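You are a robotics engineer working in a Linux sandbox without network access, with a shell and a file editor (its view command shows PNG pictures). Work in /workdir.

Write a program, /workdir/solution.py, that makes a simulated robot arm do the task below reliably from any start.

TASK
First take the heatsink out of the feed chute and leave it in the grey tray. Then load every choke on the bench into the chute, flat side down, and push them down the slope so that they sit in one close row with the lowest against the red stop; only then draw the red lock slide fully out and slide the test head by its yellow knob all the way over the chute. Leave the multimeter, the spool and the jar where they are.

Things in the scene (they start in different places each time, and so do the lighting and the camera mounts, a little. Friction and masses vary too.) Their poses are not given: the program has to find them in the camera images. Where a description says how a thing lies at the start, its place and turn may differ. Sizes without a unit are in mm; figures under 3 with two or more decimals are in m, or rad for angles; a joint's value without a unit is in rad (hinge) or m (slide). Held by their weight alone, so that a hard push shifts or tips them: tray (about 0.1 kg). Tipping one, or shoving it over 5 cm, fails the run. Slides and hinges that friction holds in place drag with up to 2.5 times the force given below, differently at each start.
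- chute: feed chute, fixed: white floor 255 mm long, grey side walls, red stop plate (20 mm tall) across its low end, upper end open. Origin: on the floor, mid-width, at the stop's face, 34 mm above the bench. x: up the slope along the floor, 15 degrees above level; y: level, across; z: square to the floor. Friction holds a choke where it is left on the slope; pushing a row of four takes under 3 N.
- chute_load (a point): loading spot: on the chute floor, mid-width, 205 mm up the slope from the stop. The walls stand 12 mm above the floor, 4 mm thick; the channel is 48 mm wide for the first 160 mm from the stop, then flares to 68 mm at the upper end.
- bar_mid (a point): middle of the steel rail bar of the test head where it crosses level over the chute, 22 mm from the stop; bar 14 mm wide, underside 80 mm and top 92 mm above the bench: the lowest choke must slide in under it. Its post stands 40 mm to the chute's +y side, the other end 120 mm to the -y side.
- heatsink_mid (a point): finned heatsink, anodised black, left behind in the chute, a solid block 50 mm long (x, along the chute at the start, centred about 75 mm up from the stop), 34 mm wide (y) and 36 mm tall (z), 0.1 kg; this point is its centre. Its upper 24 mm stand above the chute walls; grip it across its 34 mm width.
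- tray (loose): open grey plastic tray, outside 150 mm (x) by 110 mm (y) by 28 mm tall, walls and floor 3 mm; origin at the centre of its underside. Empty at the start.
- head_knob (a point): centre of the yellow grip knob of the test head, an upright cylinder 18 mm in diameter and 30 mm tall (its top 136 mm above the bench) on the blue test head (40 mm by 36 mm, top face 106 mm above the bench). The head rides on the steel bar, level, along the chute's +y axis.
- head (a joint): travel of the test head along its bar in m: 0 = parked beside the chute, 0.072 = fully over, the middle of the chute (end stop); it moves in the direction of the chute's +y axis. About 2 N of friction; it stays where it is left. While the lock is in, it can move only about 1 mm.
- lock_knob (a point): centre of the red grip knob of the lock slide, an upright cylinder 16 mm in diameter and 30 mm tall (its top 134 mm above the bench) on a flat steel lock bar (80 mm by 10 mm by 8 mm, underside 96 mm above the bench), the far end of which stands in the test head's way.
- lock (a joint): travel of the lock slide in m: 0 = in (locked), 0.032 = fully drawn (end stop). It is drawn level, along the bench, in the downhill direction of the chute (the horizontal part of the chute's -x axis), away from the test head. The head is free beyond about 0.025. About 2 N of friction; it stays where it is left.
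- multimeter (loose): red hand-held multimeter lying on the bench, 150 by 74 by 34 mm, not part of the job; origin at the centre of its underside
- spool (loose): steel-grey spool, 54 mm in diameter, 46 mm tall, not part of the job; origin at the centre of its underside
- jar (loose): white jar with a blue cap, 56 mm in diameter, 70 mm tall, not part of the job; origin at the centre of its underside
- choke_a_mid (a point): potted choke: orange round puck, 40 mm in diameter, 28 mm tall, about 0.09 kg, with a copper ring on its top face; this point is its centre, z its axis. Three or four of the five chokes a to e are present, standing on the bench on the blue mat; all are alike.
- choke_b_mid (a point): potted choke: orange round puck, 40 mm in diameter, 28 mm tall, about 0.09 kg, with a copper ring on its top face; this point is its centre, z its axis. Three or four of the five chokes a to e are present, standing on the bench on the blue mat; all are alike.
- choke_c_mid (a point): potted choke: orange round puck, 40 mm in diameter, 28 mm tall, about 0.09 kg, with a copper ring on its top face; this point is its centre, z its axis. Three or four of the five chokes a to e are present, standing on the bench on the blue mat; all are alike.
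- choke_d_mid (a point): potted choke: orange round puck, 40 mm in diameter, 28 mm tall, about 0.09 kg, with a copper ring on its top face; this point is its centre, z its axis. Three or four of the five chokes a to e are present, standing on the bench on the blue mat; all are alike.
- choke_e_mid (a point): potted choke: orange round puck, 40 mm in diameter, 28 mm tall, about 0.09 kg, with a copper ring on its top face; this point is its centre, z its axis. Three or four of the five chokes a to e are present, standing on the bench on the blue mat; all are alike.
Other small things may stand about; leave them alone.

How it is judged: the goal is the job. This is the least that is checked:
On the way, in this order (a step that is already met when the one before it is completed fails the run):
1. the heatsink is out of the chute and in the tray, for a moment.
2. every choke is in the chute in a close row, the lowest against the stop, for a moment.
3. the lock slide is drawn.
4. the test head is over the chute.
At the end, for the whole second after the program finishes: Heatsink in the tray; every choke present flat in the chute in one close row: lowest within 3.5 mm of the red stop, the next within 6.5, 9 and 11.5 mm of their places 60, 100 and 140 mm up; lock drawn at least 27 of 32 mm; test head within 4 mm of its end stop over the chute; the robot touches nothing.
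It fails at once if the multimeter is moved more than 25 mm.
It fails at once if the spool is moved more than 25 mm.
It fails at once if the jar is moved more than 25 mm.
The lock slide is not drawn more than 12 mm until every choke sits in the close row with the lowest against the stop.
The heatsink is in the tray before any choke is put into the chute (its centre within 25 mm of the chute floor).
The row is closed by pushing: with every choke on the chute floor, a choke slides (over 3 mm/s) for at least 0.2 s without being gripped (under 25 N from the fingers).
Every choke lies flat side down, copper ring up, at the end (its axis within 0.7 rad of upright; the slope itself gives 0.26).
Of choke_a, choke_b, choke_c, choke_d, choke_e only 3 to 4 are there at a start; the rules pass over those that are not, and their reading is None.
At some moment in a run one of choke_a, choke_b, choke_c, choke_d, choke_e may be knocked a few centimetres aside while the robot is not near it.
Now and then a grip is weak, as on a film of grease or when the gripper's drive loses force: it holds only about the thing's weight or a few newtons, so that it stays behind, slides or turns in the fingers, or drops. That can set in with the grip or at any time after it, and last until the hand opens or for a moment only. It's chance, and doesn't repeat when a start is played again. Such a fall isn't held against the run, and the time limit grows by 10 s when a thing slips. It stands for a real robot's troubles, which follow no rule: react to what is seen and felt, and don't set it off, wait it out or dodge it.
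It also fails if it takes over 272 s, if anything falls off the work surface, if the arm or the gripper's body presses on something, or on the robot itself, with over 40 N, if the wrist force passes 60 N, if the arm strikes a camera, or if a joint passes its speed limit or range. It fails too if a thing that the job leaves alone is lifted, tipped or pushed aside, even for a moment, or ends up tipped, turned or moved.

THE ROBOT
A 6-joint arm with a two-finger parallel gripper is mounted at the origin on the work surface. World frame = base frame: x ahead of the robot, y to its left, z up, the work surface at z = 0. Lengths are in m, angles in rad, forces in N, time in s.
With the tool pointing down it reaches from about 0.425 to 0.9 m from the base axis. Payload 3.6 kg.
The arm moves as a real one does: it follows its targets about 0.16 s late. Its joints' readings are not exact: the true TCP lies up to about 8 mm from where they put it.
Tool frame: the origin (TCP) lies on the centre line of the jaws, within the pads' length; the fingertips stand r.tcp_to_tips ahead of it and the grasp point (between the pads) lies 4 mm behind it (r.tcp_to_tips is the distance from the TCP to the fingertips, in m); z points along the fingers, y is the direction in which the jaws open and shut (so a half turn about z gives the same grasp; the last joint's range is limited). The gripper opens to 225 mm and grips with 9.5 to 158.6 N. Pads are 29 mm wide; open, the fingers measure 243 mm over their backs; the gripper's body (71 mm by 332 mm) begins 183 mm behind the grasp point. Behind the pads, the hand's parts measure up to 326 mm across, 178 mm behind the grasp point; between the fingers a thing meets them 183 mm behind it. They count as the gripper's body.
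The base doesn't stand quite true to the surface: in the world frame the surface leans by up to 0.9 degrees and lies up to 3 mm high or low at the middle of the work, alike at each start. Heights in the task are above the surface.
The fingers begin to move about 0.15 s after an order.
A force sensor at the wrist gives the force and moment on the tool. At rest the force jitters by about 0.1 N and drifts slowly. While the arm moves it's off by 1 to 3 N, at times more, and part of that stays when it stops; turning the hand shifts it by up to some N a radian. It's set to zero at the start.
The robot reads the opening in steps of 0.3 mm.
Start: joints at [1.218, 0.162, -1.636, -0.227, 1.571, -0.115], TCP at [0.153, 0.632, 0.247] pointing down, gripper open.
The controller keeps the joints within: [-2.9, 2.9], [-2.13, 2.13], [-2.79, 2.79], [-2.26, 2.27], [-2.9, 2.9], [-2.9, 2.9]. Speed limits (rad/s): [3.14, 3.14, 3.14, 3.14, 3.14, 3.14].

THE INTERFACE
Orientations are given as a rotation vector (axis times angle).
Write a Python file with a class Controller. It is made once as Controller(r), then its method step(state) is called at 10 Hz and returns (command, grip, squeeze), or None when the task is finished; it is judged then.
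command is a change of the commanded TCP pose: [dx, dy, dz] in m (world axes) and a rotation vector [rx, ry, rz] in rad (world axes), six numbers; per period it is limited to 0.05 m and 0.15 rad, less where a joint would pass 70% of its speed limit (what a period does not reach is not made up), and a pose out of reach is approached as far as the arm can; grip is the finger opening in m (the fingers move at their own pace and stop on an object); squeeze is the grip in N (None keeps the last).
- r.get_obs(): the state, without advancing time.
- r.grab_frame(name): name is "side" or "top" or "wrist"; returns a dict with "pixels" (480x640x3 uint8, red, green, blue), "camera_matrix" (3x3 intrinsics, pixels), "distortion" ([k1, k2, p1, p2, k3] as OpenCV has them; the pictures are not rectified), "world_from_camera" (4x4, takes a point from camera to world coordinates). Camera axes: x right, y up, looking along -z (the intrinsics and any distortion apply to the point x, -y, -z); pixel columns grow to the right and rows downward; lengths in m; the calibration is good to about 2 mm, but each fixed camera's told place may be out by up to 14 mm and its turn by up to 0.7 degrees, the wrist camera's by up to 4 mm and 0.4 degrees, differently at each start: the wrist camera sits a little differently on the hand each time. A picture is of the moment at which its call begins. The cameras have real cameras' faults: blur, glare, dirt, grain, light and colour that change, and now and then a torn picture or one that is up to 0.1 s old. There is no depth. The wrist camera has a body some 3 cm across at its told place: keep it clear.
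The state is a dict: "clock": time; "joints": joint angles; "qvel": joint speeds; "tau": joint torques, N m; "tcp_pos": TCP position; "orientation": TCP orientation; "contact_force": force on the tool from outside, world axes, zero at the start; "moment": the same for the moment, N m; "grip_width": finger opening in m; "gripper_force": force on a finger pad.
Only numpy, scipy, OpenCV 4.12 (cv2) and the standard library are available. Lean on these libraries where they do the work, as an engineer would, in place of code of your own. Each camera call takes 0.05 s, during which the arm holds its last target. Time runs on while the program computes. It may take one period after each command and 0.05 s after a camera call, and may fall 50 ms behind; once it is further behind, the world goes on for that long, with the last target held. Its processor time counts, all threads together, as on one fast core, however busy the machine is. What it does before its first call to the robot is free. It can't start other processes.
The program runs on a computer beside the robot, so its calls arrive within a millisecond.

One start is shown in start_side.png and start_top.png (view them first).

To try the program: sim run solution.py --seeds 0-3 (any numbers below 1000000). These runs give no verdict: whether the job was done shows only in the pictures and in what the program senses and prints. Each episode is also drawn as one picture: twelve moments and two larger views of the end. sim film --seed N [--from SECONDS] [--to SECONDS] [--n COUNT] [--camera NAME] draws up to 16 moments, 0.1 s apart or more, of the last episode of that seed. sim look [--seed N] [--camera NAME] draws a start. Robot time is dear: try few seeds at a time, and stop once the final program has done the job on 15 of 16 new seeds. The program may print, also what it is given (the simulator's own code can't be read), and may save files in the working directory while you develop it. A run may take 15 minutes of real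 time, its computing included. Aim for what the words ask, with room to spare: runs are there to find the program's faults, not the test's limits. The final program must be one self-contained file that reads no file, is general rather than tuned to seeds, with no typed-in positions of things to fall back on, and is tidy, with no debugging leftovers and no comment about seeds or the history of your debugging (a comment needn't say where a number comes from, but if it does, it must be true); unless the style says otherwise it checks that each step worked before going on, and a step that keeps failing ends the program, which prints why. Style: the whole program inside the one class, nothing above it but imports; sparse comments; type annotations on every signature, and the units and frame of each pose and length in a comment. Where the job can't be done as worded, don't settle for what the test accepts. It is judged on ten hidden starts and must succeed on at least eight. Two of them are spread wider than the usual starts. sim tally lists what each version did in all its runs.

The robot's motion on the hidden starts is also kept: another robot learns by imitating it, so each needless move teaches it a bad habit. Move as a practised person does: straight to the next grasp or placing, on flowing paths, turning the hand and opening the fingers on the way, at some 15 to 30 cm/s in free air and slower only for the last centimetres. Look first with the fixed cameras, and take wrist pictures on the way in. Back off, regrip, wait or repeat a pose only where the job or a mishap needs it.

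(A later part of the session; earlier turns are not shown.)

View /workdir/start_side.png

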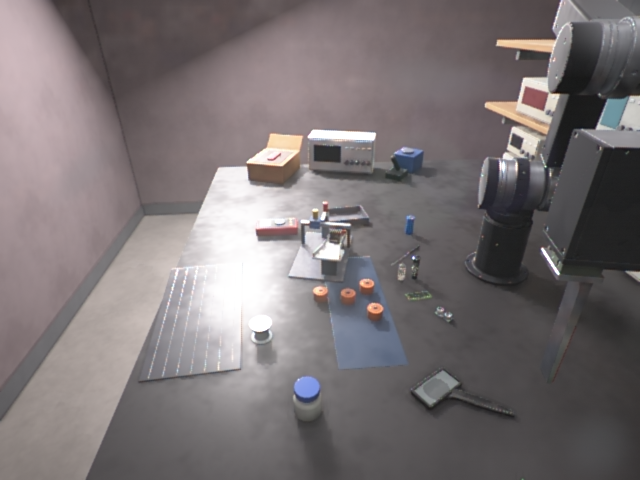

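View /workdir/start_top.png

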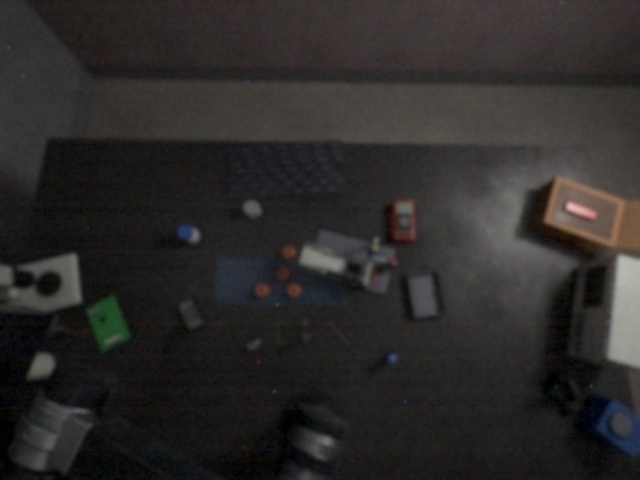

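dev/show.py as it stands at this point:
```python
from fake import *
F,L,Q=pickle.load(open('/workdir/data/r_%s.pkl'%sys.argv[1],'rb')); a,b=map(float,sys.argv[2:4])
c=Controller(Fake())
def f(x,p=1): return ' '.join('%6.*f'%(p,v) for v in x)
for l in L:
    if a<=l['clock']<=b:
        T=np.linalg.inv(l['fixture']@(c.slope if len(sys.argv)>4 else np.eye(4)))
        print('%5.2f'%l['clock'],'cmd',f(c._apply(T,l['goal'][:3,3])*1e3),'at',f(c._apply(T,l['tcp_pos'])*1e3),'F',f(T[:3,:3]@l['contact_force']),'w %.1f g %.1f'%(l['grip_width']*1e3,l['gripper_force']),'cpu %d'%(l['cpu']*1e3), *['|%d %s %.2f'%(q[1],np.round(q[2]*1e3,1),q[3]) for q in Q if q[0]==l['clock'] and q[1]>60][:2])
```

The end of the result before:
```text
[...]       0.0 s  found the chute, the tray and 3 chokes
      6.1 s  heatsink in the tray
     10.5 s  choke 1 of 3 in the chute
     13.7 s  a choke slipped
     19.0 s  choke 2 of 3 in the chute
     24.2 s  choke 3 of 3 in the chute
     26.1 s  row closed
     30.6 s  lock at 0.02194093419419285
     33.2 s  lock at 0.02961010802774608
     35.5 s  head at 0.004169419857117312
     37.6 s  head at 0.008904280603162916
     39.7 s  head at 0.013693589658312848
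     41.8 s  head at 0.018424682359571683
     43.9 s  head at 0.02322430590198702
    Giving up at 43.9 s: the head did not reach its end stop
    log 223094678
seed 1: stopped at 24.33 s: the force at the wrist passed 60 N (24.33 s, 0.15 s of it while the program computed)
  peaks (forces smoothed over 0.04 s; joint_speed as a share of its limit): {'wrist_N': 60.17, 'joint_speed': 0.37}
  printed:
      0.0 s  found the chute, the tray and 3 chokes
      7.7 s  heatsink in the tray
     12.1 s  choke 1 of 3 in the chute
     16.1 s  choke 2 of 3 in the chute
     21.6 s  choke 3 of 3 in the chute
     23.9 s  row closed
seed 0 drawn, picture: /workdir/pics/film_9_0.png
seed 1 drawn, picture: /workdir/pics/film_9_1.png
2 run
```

```bash
cd /workdir; python3 dev/show.py 223094678 2 27 c
```

```bash
cd /workdir; python3 dev/show.py 223094678 27 38
```

View /workdir/pics/film_9_0.png

```text
 2.01 cmd  446.8  260.4   76.1 at  476.8  321.3   72.3 F    0.0   -0.4    0.4 w 60.1 g 0.0 cpu 0
 2.11 cmd  434.6  235.2   77.8 at  464.6  296.3   74.3 F    0.4    0.0   -0.4 w 60.1 g 0.0 cpu 0
 2.21 cmd  422.5  210.0   79.6 at  453.0  271.1   78.0 F   -1.0    1.6    0.6 w 60.1 g 0.0 cpu 0
 2.31 cmd  410.3  184.9   81.4 at  441.6  245.8   81.4 F    1.5    0.1    2.0 w 60.1 g 0.0 cpu 0
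 2.41 cmd  398.1  159.7   83.2 at  428.3  221.6   82.4 F    0.7   -0.8    0.8 w 60.1 g 0.0 cpu 0
 2.51 cmd  386.0  134.6   85.0 at  413.5  199.0   81.2 F   -1.6    1.0   -1.4 w 60.1 g 0.0 cpu 0
 2.61 cmd  370.1  101.9   87.3 at  400.9  174.7   82.2 F   -0.3    0.1   -0.1 w 60.1 g 0.0 cpu 22
 2.76 cmd  357.9   77.3   89.0 at  385.2  142.5   84.6 F    2.5    2.9   -1.0 w 60.1 g 0.0 cpu 0
 2.86 cmd  343.5   56.7   91.1 at  374.2  118.7   86.4 F    0.1   -0.1    0.7 w 60.1 g 0.0 cpu 0
 2.96 cmd  318.6   36.5   94.4 at  361.4   93.3   88.3 F    0.6   -0.8    0.7 w 60.1 g 0.0 cpu 20
 3.11 cmd  296.1   27.2   97.3 at  343.1   65.1   90.9 F    4.2    0.8   -0.4 w 60.1 g 0.0 cpu 0
 3.21 cmd  269.9   22.5  100.6 at  326.0   49.2   93.3 F    0.7   -1.5    0.3 w 60.1 g 0.0 cpu 0
 3.31 cmd  234.0   18.3  105.1 at  304.8   35.3   97.5 F   -0.3   -0.4   -0.7 w 60.1 g 0.0 cpu 21
 3.46 cmd  206.4   15.1  108.5 at  273.6   23.0  101.6 F    4.2   -0.0   -0.8 w 60.1 g 0.0 cpu 0
 3.56 cmd  178.8   12.0  112.0 at  247.9   18.1  105.0 F   -0.5   -1.0   -0.1 w 60.1 g 0.0 cpu 0
 3.66 cmd  141.4    2.8  119.2 at  216.1    1.6  115.5 F   -0.5   -0.1    0.5 w 60.1 g 0.0 cpu 33 |293 [-7.6  8.3 -4.9 -0.   0.3 18.9] 0.88
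 3.81 cmd  117.1    2.7  119.7 at  179.9   -1.3  119.6 F    3.1   -0.8    0.1 w 60.1 g 0.0 cpu 0
 3.91 cmd   97.6    1.8  115.5 at  154.7   -1.2  121.2 F    0.0   -0.6    0.1 w 60.1 g 0.0 cpu 0
 4.01 cmd   83.4    0.9  102.0 at  129.2   -0.1  122.7 F   -1.0   -0.2    0.5 w 60.1 g 0.0 cpu 47 |293 [ 0.6 -0.8 -1.7  0.1  0.5  1.1] 0.98
 4.16 cmd   78.7    0.3   84.1 at  102.7    1.6  120.6 F   -0.9    0.5    3.2 w 60.1 g 0.0 cpu 1
 4.26 cmd   78.7    0.2   62.5 at   90.7    0.3  110.8 F   -1.9   -0.7    2.8 w 60.1 g 0.0 cpu 0
 4.36 cmd   78.3    0.2   43.4 at   82.7   -0.2   94.8 F   -1.8   -0.1    1.3 w 60.1 g 0.0 cpu 41 |293 [ 0.6 -0.7  0.2  0.1  0.5 -0.1] 0.94
 4.51 cmd   78.1    0.1   36.5 at   77.0   -0.3   70.1 F   -0.7    0.2    0.6 w 60.1 g 0.0 cpu 0
 4.61 cmd   78.1    0.0   31.5 at   75.9   -1.0   55.9 F    0.4   -0.3   -1.1 w 60.1 g 0.0 cpu 0
 4.71 cmd   78.0    0.0   27.2 at   75.4   -0.7   44.9 F   -0.2    0.0   -0.7 w 60.1 g 0.0 cpu 0
 4.81 cmd   78.0    0.0   26.0 at   75.8   -0.9   37.8 F   -0.3   -0.1    0.1 w 60.1 g 0.0 cpu 0
 4.91 cmd   78.0    0.0   26.0 at   76.7   -0.7   32.1 F    0.3   -0.5   -0.5 w 60.1 g 0.0 cpu 0
 5.01 cmd   78.0    0.0   26.0 at   77.4   -0.3   28.7 F    0.1   -0.2   -0.3 w 60.1 g 0.0 cpu 0
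 5.11 cmd   78.8    1.0   25.9 at   78.6    0.8   27.2 F    0.0    0.1    0.3 w 60.1 g 0.0 cpu 20 |293 [ 0.6 -1.1 -0.1  0.3  0.5  1.3] 0.92
 5.26 cmd   78.8    1.0   25.9 at   79.0    0.9   26.6 F   -0.1   -0.3    0.2 w 51.8 g 0.0 cpu 0
 5.36 cmd   78.8    1.0   25.9 at   79.1    0.9   26.5 F    0.1   -0.2    0.3 w 38.9 g 0.0 cpu 0
 5.46 cmd   78.8    1.0   29.4 at   79.2    0.9   26.5 F   -0.7   -0.1    2.4 w 33.7 g 39.9 cpu 0
 5.56 cmd   78.8    1.0   39.9 at   79.1    0.9   26.5 F   -0.4   -0.3    2.4 w 33.7 g 39.9 cpu 0
 5.66 cmd   78.8    1.0   57.3 at   79.3    1.7   26.4 F   -0.7   -5.8    4.6 w 33.7 g 39.9 cpu 0
 5.76 cmd   80.3    6.0   30.1 at   80.3    6.0   30.1 F   -1.8   -9.9  -11.5 w 33.7 g 39.9 cpu 0
 5.86 cmd   80.3    6.0   30.1 at   81.0    5.1   41.3 F   -0.0   -0.3    7.2 w 33.7 g 40.0 cpu 0
 5.96 cmd   80.3    6.0   30.1 at   80.6    4.0   39.5 F    0.5   -0.9    1.6 w 36.9 g 0.0 cpu 0
 6.06 cmd   80.3    6.0   33.6 at   80.2    4.1   35.1 F    0.3   -0.1   -0.4 w 48.0 g 0.0 cpu 14
 6.16 cmd   80.2    5.9   44.1 at   80.1    4.8   33.2 F    0.2    0.5   -1.0 w 51.5 g 0.0 cpu 0
 6.26 cmd   80.5    6.2   58.9 at   80.1    5.2   33.1 F   -0.5   -3.1    1.6 w 52.1 g 0.0 cpu 0
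 6.36 cmd   84.9   13.0   68.4 at   81.2   10.2   35.2 F   -0.1    1.1   -3.3 w 52.1 g 0.0 cpu 0
 6.46 cmd   94.8   28.3   72.4 at   82.6   10.6   46.7 F   -1.0   -1.5    0.6 w 52.1 g 0.0 cpu 0
 6.56 cmd  108.6   49.7   71.2 at   86.0   14.4   58.0 F   -3.4    2.2   -2.3 w 52.1 g 0.0 cpu 0
 6.66 cmd  123.5   73.1   67.2 at   93.6   20.5   69.0 F   -1.6   -4.4    4.1 w 52.1 g 0.0 cpu 0
 6.76 cmd  138.5   96.4   63.2 at  105.2   37.9   71.2 F   -1.6   -1.9    3.1 w 52.1 g 0.0 cpu 0
 6.86 cmd  157.6  126.8   57.8 at  119.2   62.5   67.3 F   -0.9   -0.2    0.6 w 52.1 g 0.0 cpu 23
 7.01 cmd  168.8  146.0   50.8 at  138.3   92.6   62.4 F   -3.4   -2.9    1.6 w 52.1 g 0.0 cpu 0
 7.11 cmd  175.0  159.5   39.7 at  152.4  114.7   58.2 F    1.9    1.1    1.7 w 54.9 g 0.0 cpu 0
 7.21 cmd  175.1  169.6   18.9 at  165.2  136.1   51.9 F    2.5    2.0    1.6 w 61.2 g 0.0 cpu 20
 7.36 cmd  170.5  171.8   -1.5 at  175.3  156.8   39.5 F   -0.2    0.1   -0.0 w 62.1 g 0.0 cpu 0
 7.46 cmd  164.7  171.7  -22.0 at  177.5  163.6   27.6 F    2.8    1.7    2.5 w 62.1 g 0.0 cpu 0
 7.56 cmd  159.5  171.0  -38.6 at  175.1  168.4    8.8 F    1.7    0.9    0.2 w 62.1 g 0.0 cpu 23
 7.71 cmd  157.7  170.7  -44.3 at  168.6  171.0  -16.8 F    0.9    1.0    0.1 w 62.1 g 0.0 cpu 0
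 7.81 cmd  156.3  170.6  -49.1 at  164.8  170.5  -29.9 F    0.2   -0.6   -1.7 w 62.1 g 0.0 cpu 1
 7.91 cmd  155.3  170.5  -52.6 at  161.8  170.6  -39.4 F    0.4    0.3   -0.7 w 62.1 g 0.0 cpu 0
 8.01 cmd  155.1  170.5  -53.1 at  160.2  170.5  -45.4 F   -0.1    0.0   -0.2 w 62.1 g 0.0 cpu 0
 8.11 cmd  155.1  170.5  -53.1 at  158.4  170.2  -49.5 F    0.0   -0.3   -0.3 w 62.1 g 0.0 cpu 0
 8.21 cmd  155.1  170.5  -53.1 at  157.1  170.3  -51.6 F    0.1    0.3    0.0 w 62.1 g 0.0 cpu 0
 8.31 cmd  155.1  170.5  -53.1 at  156.5  170.4  -52.3 F    0.0    0.1    0.3 w 62.1 g 0.0 cpu 25
 8.46 cmd  155.1  170.5  -53.1 at  156.0  170.5  -52.6 F    0.4   -0.2   -0.1 w 53.8 g 0.0 cpu 0
 8.56 cmd  155.1  170.5  -53.1 at  155.8  170.5  -52.7 F    0.7   -0.9   -1.0 w 40.9 g 0.9 cpu 0
 8.66 cmd  156.0  170.5  -49.7 at  155.8  170.5  -52.7 F    0.6    1.6    2.8 w 39.5 g 25.0 cpu 2
 8.76 cmd  158.7  170.5  -39.6 at  155.8  170.5  -52.7 F    0.8    1.9    3.4 w 39.5 g 25.0 cpu 0
 8.86 cmd  163.2  170.5  -22.7 at  155.3  172.5  -52.3 F   -0.0   -1.3   -1.6 w 39.5 g 25.0 cpu 0
 8.96 cmd  169.6  170.5    0.9 at  155.7  176.0  -47.1 F   -1.6    0.6   -3.2 w 39.5 g 25.0 cpu 0
 9.06 cmd  176.0  170.0   25.8 at  159.4  175.7  -33.8 F   -1.1    0.4   -2.5 w 39.5 g 25.0 cpu 0
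 9.16 cmd  179.6  165.5   45.1 at  163.8  174.8  -13.8 F   -0.0   -0.4   -1.6 w 39.5 g 25.0 cpu 0
 9.26 cmd  180.2  155.9   60.7 at  170.0  173.5    9.0 F    0.9    0.6    0.4 w 39.5 g 25.0 cpu 0
 9.36 cmd  177.8  141.7   71.4 at  174.8  170.0   30.0 F    1.5    1.5    0.7 w 39.5 g 25.0 cpu 0
 9.46 cmd  172.5  122.9   77.5 at  176.9  162.7   47.1 F    0.9    1.4    1.5 w 39.5 g 25.0 cpu 0
 9.56 cmd  164.5   99.4   80.2 at  176.2  150.9   60.3 F    0.7    1.1   -1.5 w 39.5 g 25.0 cpu 0
 9.66 cmd  155.4   73.1   82.6 at  173.5  133.5   70.9 F    1.2    0.7    2.1 w 39.5 g 25.0 cpu 0
 9.76 cmd  146.3   46.7   84.8 at  167.3  112.9   75.8 F    1.1    0.6    0.6 w 39.5 g 25.0 cpu 0
 9.86 cmd  138.4   23.8   83.1 at  158.9   90.2   77.8 F   -0.5    1.1   -0.4 w 39.5 g 25.0 cpu 0
 9.96 cmd  132.9    8.0   75.7 at  150.2   65.3   79.5 F   -0.9   -0.2    0.3 w 39.5 g 25.0 cpu 0
10.06 cmd  130.4    0.6   62.4 at  141.9   42.0   78.9 F   -0.4   -1.8    1.0 w 39.5 g 25.0 cpu 0
10.16 cmd  130.1   -0.0   47.7 at  135.4   23.3   74.0 F   -1.0   -2.0    0.9 w 39.5 g 25.0 cpu 1
10.26 cmd  131.4   12.0   63.8 at  131.4   12.0   63.8 F   -2.2    1.5   -3.9 w 39.5 g 25.0 cpu 13 |293 [-0.1  0.7 -1.3  0.3  3.2 -1.9] 0.85
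10.41 cmd  131.4   12.0   63.8 at  129.8    3.1   52.9 F   -2.1    1.6   -6.4 w 39.5 g 25.0 cpu 0
10.51 cmd  131.4   12.0   67.4 at  130.9    8.0   55.9 F    0.7    0.6    1.5 w 42.3 g 0.0 cpu 3
10.61 cmd  131.6   11.9   77.8 at  131.5   13.5   58.6 F   -0.2    1.4   -0.2 w 51.8 g 0.0 cpu 0
10.71 cmd  132.4   12.5   91.4 at  131.9   14.8   62.6 F   -0.5    0.1   -1.0 w 53.8 g 0.0 cpu 0
10.81 cmd  138.6   18.9   98.1 at  132.7   14.1   71.7 F   -0.4   -0.2   -0.2 w 54.1 g 0.0 cpu 0
10.91 cmd  150.7   31.7   98.6 at  133.8   14.2   83.4 F   -1.2   -2.2    1.3 w 54.1 g 0.0 cpu 0
11.01 cmd  167.2   49.3   93.6 at  136.8   17.8   92.9 F   -3.0   -1.3    1.5 w 54.1 g 0.0 cpu 0
11.11 cmd  185.6   68.9   85.8 at  146.2   23.2  100.7 F   -2.3   -3.6    4.9 w 54.1 g 0.0 cpu 0
11.21 cmd  203.9   88.6   77.9 at  160.7   39.4   98.3 F   -0.9    0.1    0.6 w 54.1 g 0.0 cpu 0
11.31 cmd  222.3  108.2   70.0 at  177.8   58.8   91.3 F   -1.3   -0.5    1.1 w 54.1 g 0.0 cpu 0
11.41 cmd  240.6  127.8   62.2 at  196.1   77.9   83.9 F   -1.3   -1.1   -0.1 w 54.1 g 0.0 cpu 0
11.51 cmd  265.0  153.7   51.7 at  214.5   97.5   76.0 F   -0.4   -0.3   -0.6 w 54.1 g 0.0 cpu 26
11.66 cmd  278.4  168.9   42.1 at  238.2  122.9   65.7 F   -3.6   -2.7    2.2 w 54.1 g 0.0 cpu 0
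11.76 cmd  286.9  180.4   29.0 at  255.9  141.4   57.9 F    1.2    0.3    1.5 w 56.9 g 0.0 cpu 0
11.86 cmd  289.0  189.4    6.9 at  272.1  158.9   49.0 F    1.2    1.4   -0.5 w 61.5 g 0.0 cpu 23
12.01 cmd  285.8  192.2  -13.7 at  286.8  175.0   36.3 F    0.3    0.3    2.9 w 62.1 g 0.0 cpu 0
12.11 cmd  279.3  192.4  -37.5 at  290.3  181.9   21.1 F    1.7    0.7    1.6 w 62.1 g 0.0 cpu 0
12.21 cmd  272.5  191.9  -60.4 at  289.3  186.6    0.9 F    1.1    0.9    1.7 w 62.1 g 0.0 cpu 23
12.36 cmd  269.6  191.6  -70.2 at  282.9  188.9  -28.0 F    1.1    0.6    0.4 w 62.1 g 0.0 cpu 0
12.46 cmd  268.1  191.5  -75.3 at  278.4  188.2  -45.4 F    0.4    0.4   -1.1 w 62.1 g 0.0 cpu 0
12.56 cmd  266.8  191.5  -80.1 at  274.0  188.5  -59.3 F    0.1    0.2   -2.0 w 62.1 g 0.0 cpu 0
12.66 cmd  266.0  191.4  -82.9 at  271.8  188.4  -67.3 F    0.0   -0.3   -0.1 w 62.1 g 0.0 cpu 0
12.76 cmd  266.0  191.4  -82.9 at  270.2  188.3  -73.1 F    0.3   -0.1    0.3 w 62.1 g 0.0 cpu 0
12.86 cmd  266.0  191.4  -82.9 at  268.2  189.2  -78.0 F   -0.3    0.1   -0.8 w 62.1 g 0.0 cpu 0
12.96 cmd  266.0  191.4  -82.9 at  267.2  190.1  -80.5 F    0.0   -0.2    0.1 w 62.1 g 0.0 cpu 23
13.11 cmd  266.0  191.4  -82.9 at  266.8  190.9  -81.8 F    0.6   -0.1   -0.3 w 53.8 g 0.0 cpu 0
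13.21 cmd  266.0  191.4  -82.9 at  266.6  191.2  -82.1 F    0.3   -1.4    0.2 w 40.9 g 0.8 cpu 0
13.31 cmd  266.9  191.4  -79.4 at  266.6  191.2  -82.1 F    0.3    2.3    6.5 w 39.5 g 25.0 cpu 1
13.41 cmd  269.6  191.4  -69.3 at  266.6  191.2  -82.2 F    0.3   -0.5    0.2 w 39.5 g 25.0 cpu 0
13.51 cmd  274.1  191.4  -52.4 at  265.9  192.5  -81.8 F    1.0   -1.7   -1.0 w 39.8 g 4.8 cpu 0
13.61 cmd  280.5  191.4  -28.8 at  265.1  196.2  -76.6 F   -1.1    0.7   -3.4 w 39.8 g 4.6 cpu 0
13.71 cmd  281.4  191.4  -25.4 at  268.8  195.9  -63.2 F   -0.7    0.2   -2.1 w 26.6 g 0.0 cpu 0
13.81 cmd  284.0  191.4  -15.2 at  274.3  195.2  -44.6 F    0.6    0.4    3.9 w 4.6 g 0.0 cpu 0
13.91 cmd  288.5  191.4    1.7 at  277.6  194.9  -33.0 F   -0.3   -0.1    1.2 w 4.6 g 0.0 cpu 0
14.01 cmd  294.7  191.4   25.1 at  279.7  195.5  -23.7 F   -0.7    0.2   -0.8 w 16.3 g 0.0 cpu 0
14.11 cmd  300.5  191.4   46.4 at  283.4  195.5   -9.8 F   -0.5    0.1   -1.2 w 29.5 g 0.0 cpu 0
14.21 cmd  304.4  191.4   60.8 at  289.0  194.9    9.7 F    0.1   -0.5    0.3 w 42.9 g 0.0 cpu 0
14.31 cmd  306.5  191.4   68.6 at  295.1  194.1   30.6 F    0.8   -0.1    2.1 w 56.6 g 0.0 cpu 0
14.41 cmd  307.8  191.4   73.4 at  299.9  193.8   47.6 F    0.7   -0.6    2.3 w 63.2 g 0.0 cpu 0
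14.51 cmd  309.0  191.4   77.6 at  302.9  193.8   58.7 F    0.9   -0.0    2.1 w 63.8 g 0.0 cpu 0
14.61 cmd  309.2  191.4   78.6 at  304.8  193.8   65.9 F   -0.0   -0.1    0.4 w 64.1 g 0.0 cpu 0
14.71 cmd  309.2  191.4   78.6 at  307.0  193.0   72.3 F    0.4   -0.1    1.2 w 64.1 g 0.0 cpu 0
14.81 cmd  309.2  191.4   78.6 at  308.5  192.3   76.1 F    0.8   -0.3    1.1 w 64.1 g 0.0 cpu 0
14.91 cmd  309.2  191.4   78.6 at  309.1  192.0   77.7 F    0.1    0.1    0.3 w 64.1 g 0.0 cpu 0
15.01 cmd  308.3  191.7   75.3 at  309.3  191.8   78.3 F    0.1    0.1    0.3 w 64.1 g 0.0 cpu 36
15.16 cmd  305.4  192.3   65.2 at  309.5  191.7   78.6 F    0.0    0.1   -0.0 w 64.1 g 0.0 cpu 0
15.26 cmd  300.6  193.4   48.4 at  309.9  191.1   78.8 F    0.1    0.4    1.6 w 64.1 g 0.0 cpu 0
15.36 cmd  293.8  194.9   24.9 at  309.8  189.2   74.2 F    0.9   -0.7    3.1 w 64.1 g 0.0 cpu 0
15.46 cmd  283.7  196.7  -10.0 at  305.8  189.8   60.4 F    1.5   -0.1    2.8 w 64.1 g 0.0 cpu 23
15.61 cmd  276.6  197.7  -35.5 at  298.0  191.3   33.4 F    0.9   -0.1    4.2 w 64.1 g 0.0 cpu 0
15.71 cmd  271.3  198.0  -54.7 at  291.8  191.3    8.8 F    0.8   -1.0    1.3 w 62.6 g 0.0 cpu 1
15.81 cmd  267.2  197.4  -69.5 at  283.8  192.8  -18.3 F   -0.4    0.1   -1.3 w 62.1 g 0.0 cpu 21
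15.96 cmd  265.7  197.2  -74.7 at  275.6  194.3  -46.0 F   -0.1    0.4   -0.5 w 62.1 g 0.0 cpu 0
16.06 cmd  264.4  197.0  -79.5 at  272.6  193.9  -58.3 F   -0.2   -0.8   -1.2 w 62.1 g 0.0 cpu 0
16.16 cmd  263.6  197.0  -82.2 at  270.2  193.9  -67.0 F   -0.0   -0.1   -0.7 w 62.1 g 0.0 cpu 0
16.26 cmd  263.6  197.0  -82.2 at  268.7  193.8  -72.9 F    0.2   -0.5   -0.1 w 62.1 g 0.0 cpu 0
16.36 cmd  263.6  197.0  -82.2 at  266.8  194.8  -77.6 F   -0.2   -0.4   -0.6 w 62.1 g 0.0 cpu 0
16.46 cmd  263.6  197.0  -82.2 at  265.6  195.8  -80.0 F   -0.1   -0.1   -0.0 w 62.1 g 0.0 cpu 21
16.61 cmd  263.6  197.0  -82.2 at  264.8  196.5  -81.2 F    0.5   -0.2   -0.4 w 53.8 g 0.0 cpu 0
16.71 cmd  263.6  197.0  -82.2 at  264.5  196.8  -81.5 F    1.0   -0.5   -0.6 w 40.9 g 1.0 cpu 0
16.81 cmd  264.5  197.0  -78.8 at  264.6  196.8  -81.5 F    0.4    2.3    6.1 w 39.5 g 25.0 cpu 1
16.91 cmd  267.2  197.0  -68.7 at  264.5  196.8  -81.5 F    0.4    2.1    6.7 w 39.5 g 25.0 cpu 0
17.01 cmd  271.8  197.0  -51.8 at  263.9  198.1  -81.2 F    0.5   -2.2   -1.0 w 39.5 g 25.0 cpu 0
17.11 cmd  278.1  197.0  -28.1 at  262.9  201.9  -76.1 F   -0.9    0.9   -2.7 w 39.5 g 25.0 cpu 0
17.21 cmd  285.3  197.0   -1.4 at  266.6  201.7  -62.8 F   -0.9   -0.4   -3.0 w 39.5 g 25.0 cpu 0
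17.31 cmd  290.2  195.5   20.8 at  271.8  200.9  -42.8 F   -0.1    1.1   -2.3 w 39.5 g 25.0 cpu 0
17.41 cmd  291.3  189.9   39.2 at  278.4  199.9  -18.7 F    0.5    0.3   -0.7 w 39.5 g 25.0 cpu 0
17.51 cmd  288.2  179.8   53.6 at  284.3  198.3    4.6 F    1.3    1.0   -0.2 w 39.5 g 25.0 cpu 0
17.61 cmd  281.1  165.5   63.6 at  287.0  194.2   24.6 F    2.2    1.5    0.4 w 39.5 g 25.0 cpu 0
17.71 cmd  269.9  146.9   69.3 at  285.9  186.2   40.6 F    1.1    2.2    1.0 w 39.5 g 25.0 cpu 0
17.81 cmd  255.4  124.3   73.3 at  280.9  174.0   52.5 F    1.5    1.4    1.1 w 39.5 g 25.0 cpu 0
17.91 cmd  240.4  101.0   77.3 at  272.5  157.4   62.1 F    2.4    1.5    1.4 w 39.5 g 25.0 cpu 0
18.01 cmd  225.5   77.6   81.3 at  259.8  138.4   67.6 F    0.9    1.2   -0.0 w 39.5 g 25.0 cpu 0
18.11 cmd  210.5   54.3   85.4 at  245.2  117.5   71.1 F   -0.1    0.8   -0.7 w 39.5 g 25.0 cpu 0
18.21 cmd  196.1   31.8   87.7 at  230.9   94.4   75.2 F   -0.9    0.5   -0.5 w 39.5 g 25.0 cpu 0
18.31 cmd  184.8   14.1   84.3 at  216.4   70.8   79.4 F   -0.5   -0.2    0.4 w 39.5 g 25.0 cpu 0
18.41 cmd  178.0    3.5   74.5 at  202.4   47.3   82.8 F   -0.8   -1.3    2.7 w 39.5 g 25.0 cpu 0
18.51 cmd  175.8    0.0   58.6 at  189.8   29.4   80.8 F   -1.8   -1.3    1.0 w 39.5 g 25.0 cpu 0
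18.61 cmd  175.8   -0.0   45.4 at  181.0   15.8   73.9 F   -1.3   -1.8    1.7 w 39.5 g 25.0 cpu 0
18.71 cmd  177.4    5.2   64.6 at  177.4    5.2   64.6 F   -0.3   -3.0    2.0 w 39.5 g 25.0 cpu 13 |293 [-0.9  0.8 -1.7  0.1  1.9 -3.6] 0.85
18.86 cmd  177.4    5.2   64.6 at  174.8    1.8   50.8 F   -2.3    2.5   -8.4 w 39.5 g 25.0 cpu 0
18.96 cmd  177.4    5.2   68.2 at  175.4    5.9   53.4 F    0.4    1.6   -0.6 w 42.3 g 0.0 cpu 0
19.06 cmd  177.5    5.2   78.6 at  176.8    7.5   58.7 F    0.0    0.3    0.8 w 51.8 g 0.0 cpu 0
19.16 cmd  178.0    6.0   92.3 at  178.2    7.3   64.0 F   -0.1    0.3   -0.7 w 53.8 g 0.0 cpu 0
19.26 cmd  182.3   14.6  101.1 at  179.1    6.9   72.9 F   -0.1    0.4   -0.7 w 54.1 g 0.0 cpu 0
19.36 cmd  190.8   31.9  105.2 at  179.8    7.4   84.8 F   -1.4   -1.5   -0.1 w 54.1 g 0.0 cpu 0
19.46 cmd  202.3   55.7  104.9 at  180.8   12.4   95.6 F   -3.8   -2.3    2.1 w 54.1 g 0.0 cpu 0
19.56 cmd  213.6   78.9  102.7 at  187.4   23.2  104.1 F   -4.7   -2.3    1.2 w 54.1 g 0.0 cpu 0
19.66 cmd  221.9   96.0  101.2 at  198.7   40.5  108.5 F    0.3   -0.6    2.3 w 54.1 g 0.0 cpu 0
19.76 cmd  227.2  106.9  100.1 at  210.4   62.8  107.6 F    3.0    1.3    0.3 w 54.1 g 0.0 cpu 0
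19.86 cmd  229.8  112.2   99.6 at  220.1   81.9  106.3 F    2.6    1.9   -0.6 w 54.1 g 0.0 cpu 0
19.96 cmd  232.0  116.7   99.2 at  226.5   95.6  105.2 F    2.0    1.3    1.1 w 54.1 g 0.0 cpu 0
20.06 cmd  233.4  119.8   98.9 at  229.6  105.3  103.2 F    0.5    0.6   -0.5 w 54.1 g 0.0 cpu 0
20.16 cmd  233.6  120.0   98.9 at  231.6  112.2  101.5 F    0.1    0.3    0.2 w 54.1 g 0.0 cpu 0
20.26 cmd  233.6  120.0   98.9 at  233.1  116.7  100.4 F    0.6    0.6    0.1 w 54.1 g 0.0 cpu 0
20.36 cmd  233.6  120.0   98.9 at  233.8  118.8   99.9 F    0.3    0.4    0.1 w 54.1 g 0.0 cpu 0
20.46 cmd  233.6  120.0   98.9 at  233.9  119.5   99.6 F    0.2   -0.1    0.1 w 54.1 g 0.0 cpu 0
20.56 cmd  234.6  119.8   95.6 at  234.0  119.7   99.5 F    0.2   -0.3    0.2 w 54.1 g 0.0 cpu 24
20.71 cmd  237.7  119.3   85.5 at  234.0  120.1   99.2 F    0.2   -0.7    0.5 w 54.1 g 0.0 cpu 0
20.81 cmd  242.9  118.5   68.9 at  234.3  121.7   97.4 F   -1.0    1.6    1.6 w 54.1 g 0.0 cpu 0
20.91 cmd  250.1  117.3   45.5 at  237.4  120.2   91.1 F   -0.5   -0.3    2.4 w 54.1 g 0.0 cpu 0
21.01 cmd  259.8  115.5   10.7 at  241.8  119.2   77.4 F   -0.5    0.7    2.2 w 54.1 g 0.0 cpu 21
21.16 cmd  265.0  114.3  -16.7 at  249.6  118.1   50.8 F   -1.1    0.5    3.9 w 54.1 g 0.0 cpu 0
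21.26 cmd  265.8  113.6  -40.9 at  257.0  115.7   26.7 F    0.8   -1.5    1.7 w 56.9 g 0.0 cpu 0
21.36 cmd  260.7  113.2  -61.4 at  262.7  114.8   -1.3 F    1.6    0.0    0.0 w 61.5 g 0.0 cpu 24
21.51 cmd  258.2  113.1  -69.3 at  265.2  114.6  -33.9 F    1.3    0.9   -0.3 w 62.1 g 0.0 cpu 0
21.61 cmd  256.8  113.0  -74.1 at  263.2  113.8  -50.2 F    0.7   -0.1   -1.8 w 62.1 g 0.0 cpu 0
21.71 cmd  255.5  113.0  -78.5 at  260.1  114.1  -62.3 F   -0.6    0.1   -1.6 w 62.1 g 0.0 cpu 0
21.81 cmd  255.1  113.0  -79.9 at  258.3  113.8  -69.4 F    0.2   -0.1   -0.4 w 62.1 g 0.0 cpu 0
21.91 cmd  255.1  113.0  -79.9 at  257.1  113.4  -74.6 F    0.2   -0.2    0.1 w 62.1 g 0.0 cpu 0
22.01 cmd  255.1  113.0  -79.9 at  256.3  113.4  -77.7 F    0.3    0.0   -0.3 w 62.1 g 0.0 cpu 0
22.11 cmd  255.1  113.0  -79.9 at  256.0  113.3  -78.9 F    0.2   -0.1    0.0 w 62.1 g 0.0 cpu 23
22.26 cmd  255.1  113.0  -79.9 at  255.9  113.2  -79.4 F    0.5   -0.1   -0.2 w 53.8 g 0.0 cpu 0
22.36 cmd  255.1  113.0  -79.9 at  255.9  113.2  -79.5 F    0.6   -0.5    0.4 w 40.9 g 0.1 cpu 0
22.46 cmd  256.0  113.0  -76.5 at  255.9  113.2  -79.5 F    0.3    1.3    3.2 w 39.5 g 25.0 cpu 0
22.56 cmd  258.7  113.0  -66.4 at  255.9  113.2  -79.5 F    0.1    1.3    3.7 w 39.5 g 25.0 cpu 0
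22.66 cmd  263.2  113.0  -49.5 at  255.4  114.2  -79.2 F    0.5   -1.6   -1.2 w 39.5 g 25.0 cpu 0
22.76 cmd  269.6  113.0  -25.9 at  254.8  118.2  -74.4 F   -1.3    1.3   -3.2 w 39.5 g 25.0 cpu 0
22.86 cmd  276.8  113.0    1.0 at  258.6  118.0  -60.7 F    0.3   -0.7   -3.3 w 39.5 g 25.0 cpu 0
22.96 cmd  281.8  111.5   23.4 at  263.4  117.0  -40.4 F    0.1    1.0   -2.8 w 39.5 g 25.0 cpu 0
23.06 cmd  282.8  105.9   41.8 at  270.4  116.4  -16.2 F    0.6    0.8    0.8 w 39.5 g 25.0 cpu 0
23.16 cmd  279.7   95.7   56.1 at  276.2  114.7    7.3 F    1.6    1.8    0.9 w 39.5 g 25.0 cpu 0
23.26 cmd  272.6   81.4   66.0 at  279.0  110.6   27.2 F    1.3    1.7    1.4 w 39.5 g 25.0 cpu 0
23.36 cmd  261.7   63.2   71.6 at  277.9  102.5   43.2 F    1.9    1.4    1.0 w 39.5 g 25.0 cpu 0
23.46 cmd  247.2   40.4   75.2 at  272.9   90.3   55.0 F    1.8   -0.4   -0.7 w 39.5 g 25.0 cpu 0
23.56 cmd  234.3   20.2   75.0 at  265.0   73.5   65.4 F    2.3    0.9    1.6 w 39.5 g 25.0 cpu 0
23.66 cmd  225.4    6.3   68.9 at  253.2   53.1   71.2 F   -0.6    0.4    0.9 w 39.5 g 25.0 cpu 0
23.76 cmd  221.6    0.3   57.0 at  239.8   34.3   71.8 F   -0.8   -1.9    2.8 w 39.5 g 25.0 cpu 0
23.86 cmd  221.4   -0.0   44.3 at  228.9   20.0   67.1 F   -1.8   -2.3    1.3 w 39.5 g 25.0 cpu 0
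23.96 cmd  223.0    9.5   59.2 at  223.0    9.5   59.2 F   -2.4   -1.2   -1.9 w 39.5 g 25.0 cpu 11 |293 [-1.8  0.6 -1.  -0.5  1.3 -3.1] 0.88
24.11 cmd  223.0    9.5   59.2 at  221.8    2.2   49.7 F   -1.4    1.1   -6.4 w 39.5 g 25.0 cpu 0
24.21 cmd  225.7    8.9   56.9 at  221.9    6.5   51.7 F    0.7    0.8    1.1 w 42.3 g 0.0 cpu 0
24.31 cmd  233.5    7.1   50.2 at  221.9   11.0   53.9 F   -1.1    0.9    0.6 w 51.8 g 0.0 cpu 0
24.41 cmd  246.5    4.1   39.3 at  223.7   10.9   54.9 F   -1.4   -0.5    1.0 w 53.8 g 0.0 cpu 0
24.51 cmd  257.6    1.6   29.8 at  230.4    9.9   52.9 F   -1.2    0.7    2.7 w 54.1 g 0.0 cpu 0
24.61 cmd  263.4    0.3   24.9 at  240.4    5.2   46.3 F    0.5   -0.8    1.6 w 54.1 g 0.0 cpu 0
24.71 cmd  264.5   -0.0   24.0 at  250.8    1.8   37.9 F    0.6   -0.1    0.2 w 54.1 g 0.0 cpu 0
24.81 cmd  264.5   -0.0   24.0 at  259.1    0.7   30.4 F    1.6    0.3   -0.8 w 54.1 g 0.0 cpu 0
24.91 cmd  264.5   -0.0   24.0 at  262.7    0.5   26.4 F    1.1    0.2   -0.4 w 54.1 g 0.0 cpu 0
25.01 cmd  264.5   -0.0   24.0 at  264.0    0.4   25.0 F    0.3    0.1    0.4 w 54.1 g 0.0 cpu 0
25.11 cmd  264.5   -0.0   24.0 at  264.3    0.3   24.5 F    0.3   -0.1   -0.2 w 51.2 g 0.0 cpu 0
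25.21 cmd  264.5   -0.0   24.0 at  264.5    0.3   24.4 F    0.5   -0.2    0.3 w 39.5 g 0.0 cpu 0
25.31 cmd  264.5   -0.0   24.0 at  264.6    0.3   24.3 F    0.4   -0.2    0.3 w 26.0 g 0.0 cpu 0
25.41 cmd  261.5   -0.0   22.2 at  264.7    0.3   24.2 F    0.6    0.0    0.0 w 12.6 g 0.0 cpu 0
25.51 cmd  252.3   -0.0   19.0 at  264.7    0.2   24.2 F    0.0    0.0    0.5 w 5.1 g 0.0 cpu 0
25.61 cmd  241.4   -0.0   18.0 at  265.0   -1.3   24.4 F    2.0    0.8   -0.5 w 4.0 g 0.0 cpu 0
25.71 cmd  230.4   -0.0   17.5 at  259.8   -2.8   23.4 F    1.9    0.0    1.1 w 4.0 g 0.0 cpu 0
25.81 cmd  219.4   -0.0   17.2 at  248.8   -1.6   20.6 F    0.4    0.3    0.2 w 4.0 g 0.0 cpu 0
25.91 cmd  208.4   -0.0   17.1 at  236.9   -0.8   18.6 F    2.0   -1.1    1.7 w 4.0 g 3.2 cpu 0
26.01 cmd  197.4   -0.0   17.0 at  227.2   -1.3   17.9 F    9.4   -5.0    5.8 w 4.0 g 4.5 cpu 0
26.11 cmd  214.1   -2.4   18.7 at  217.6   -2.5   18.0 F   14.4   -8.9   10.8 w 4.0 g 7.2 cpu 0
26.21 cmd  203.8   -2.0   20.7 at  208.5   -2.6   17.5 F   -3.5   -1.5    0.0 w 4.0 g 1.0 cpu 0
26.31 cmd  186.7   -1.5   24.0 at  207.8   -2.2   17.2 F   -0.3   -1.0    1.3 w 4.0 g 0.3 cpu 0
26.41 cmd  165.5   -0.8   28.1 at  205.3   -2.5   18.4 F    3.7   -0.1   -1.7 w 4.0 g 0.7 cpu 0
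26.51 cmd  150.4   -0.3   31.1 at  193.6   -2.7   22.2 F    3.8   -0.5   -0.1 w 4.0 g 0.6 cpu 0
26.61 cmd  180.3   -1.8   29.7 at  180.3   -1.8   26.1 F   37.7    4.4   -1.7 w 4.0 g 18.7 cpu 1
26.71 cmd  179.0   -1.4   33.3 at  179.1   -1.4   29.7 F   53.6    5.5   -0.1 w 4.0 g 27.8 cpu 0
26.81 cmd  179.7    0.2   32.5 at  179.8    0.2   28.9 F   22.5    3.3   -0.9 w 6.9 g 10.3 cpu 0
26.91 cmd  179.3    0.2   42.9 at  179.4    0.9   29.8 F    9.6   -2.3    3.3 w 18.6 g 4.2 cpu 0
```

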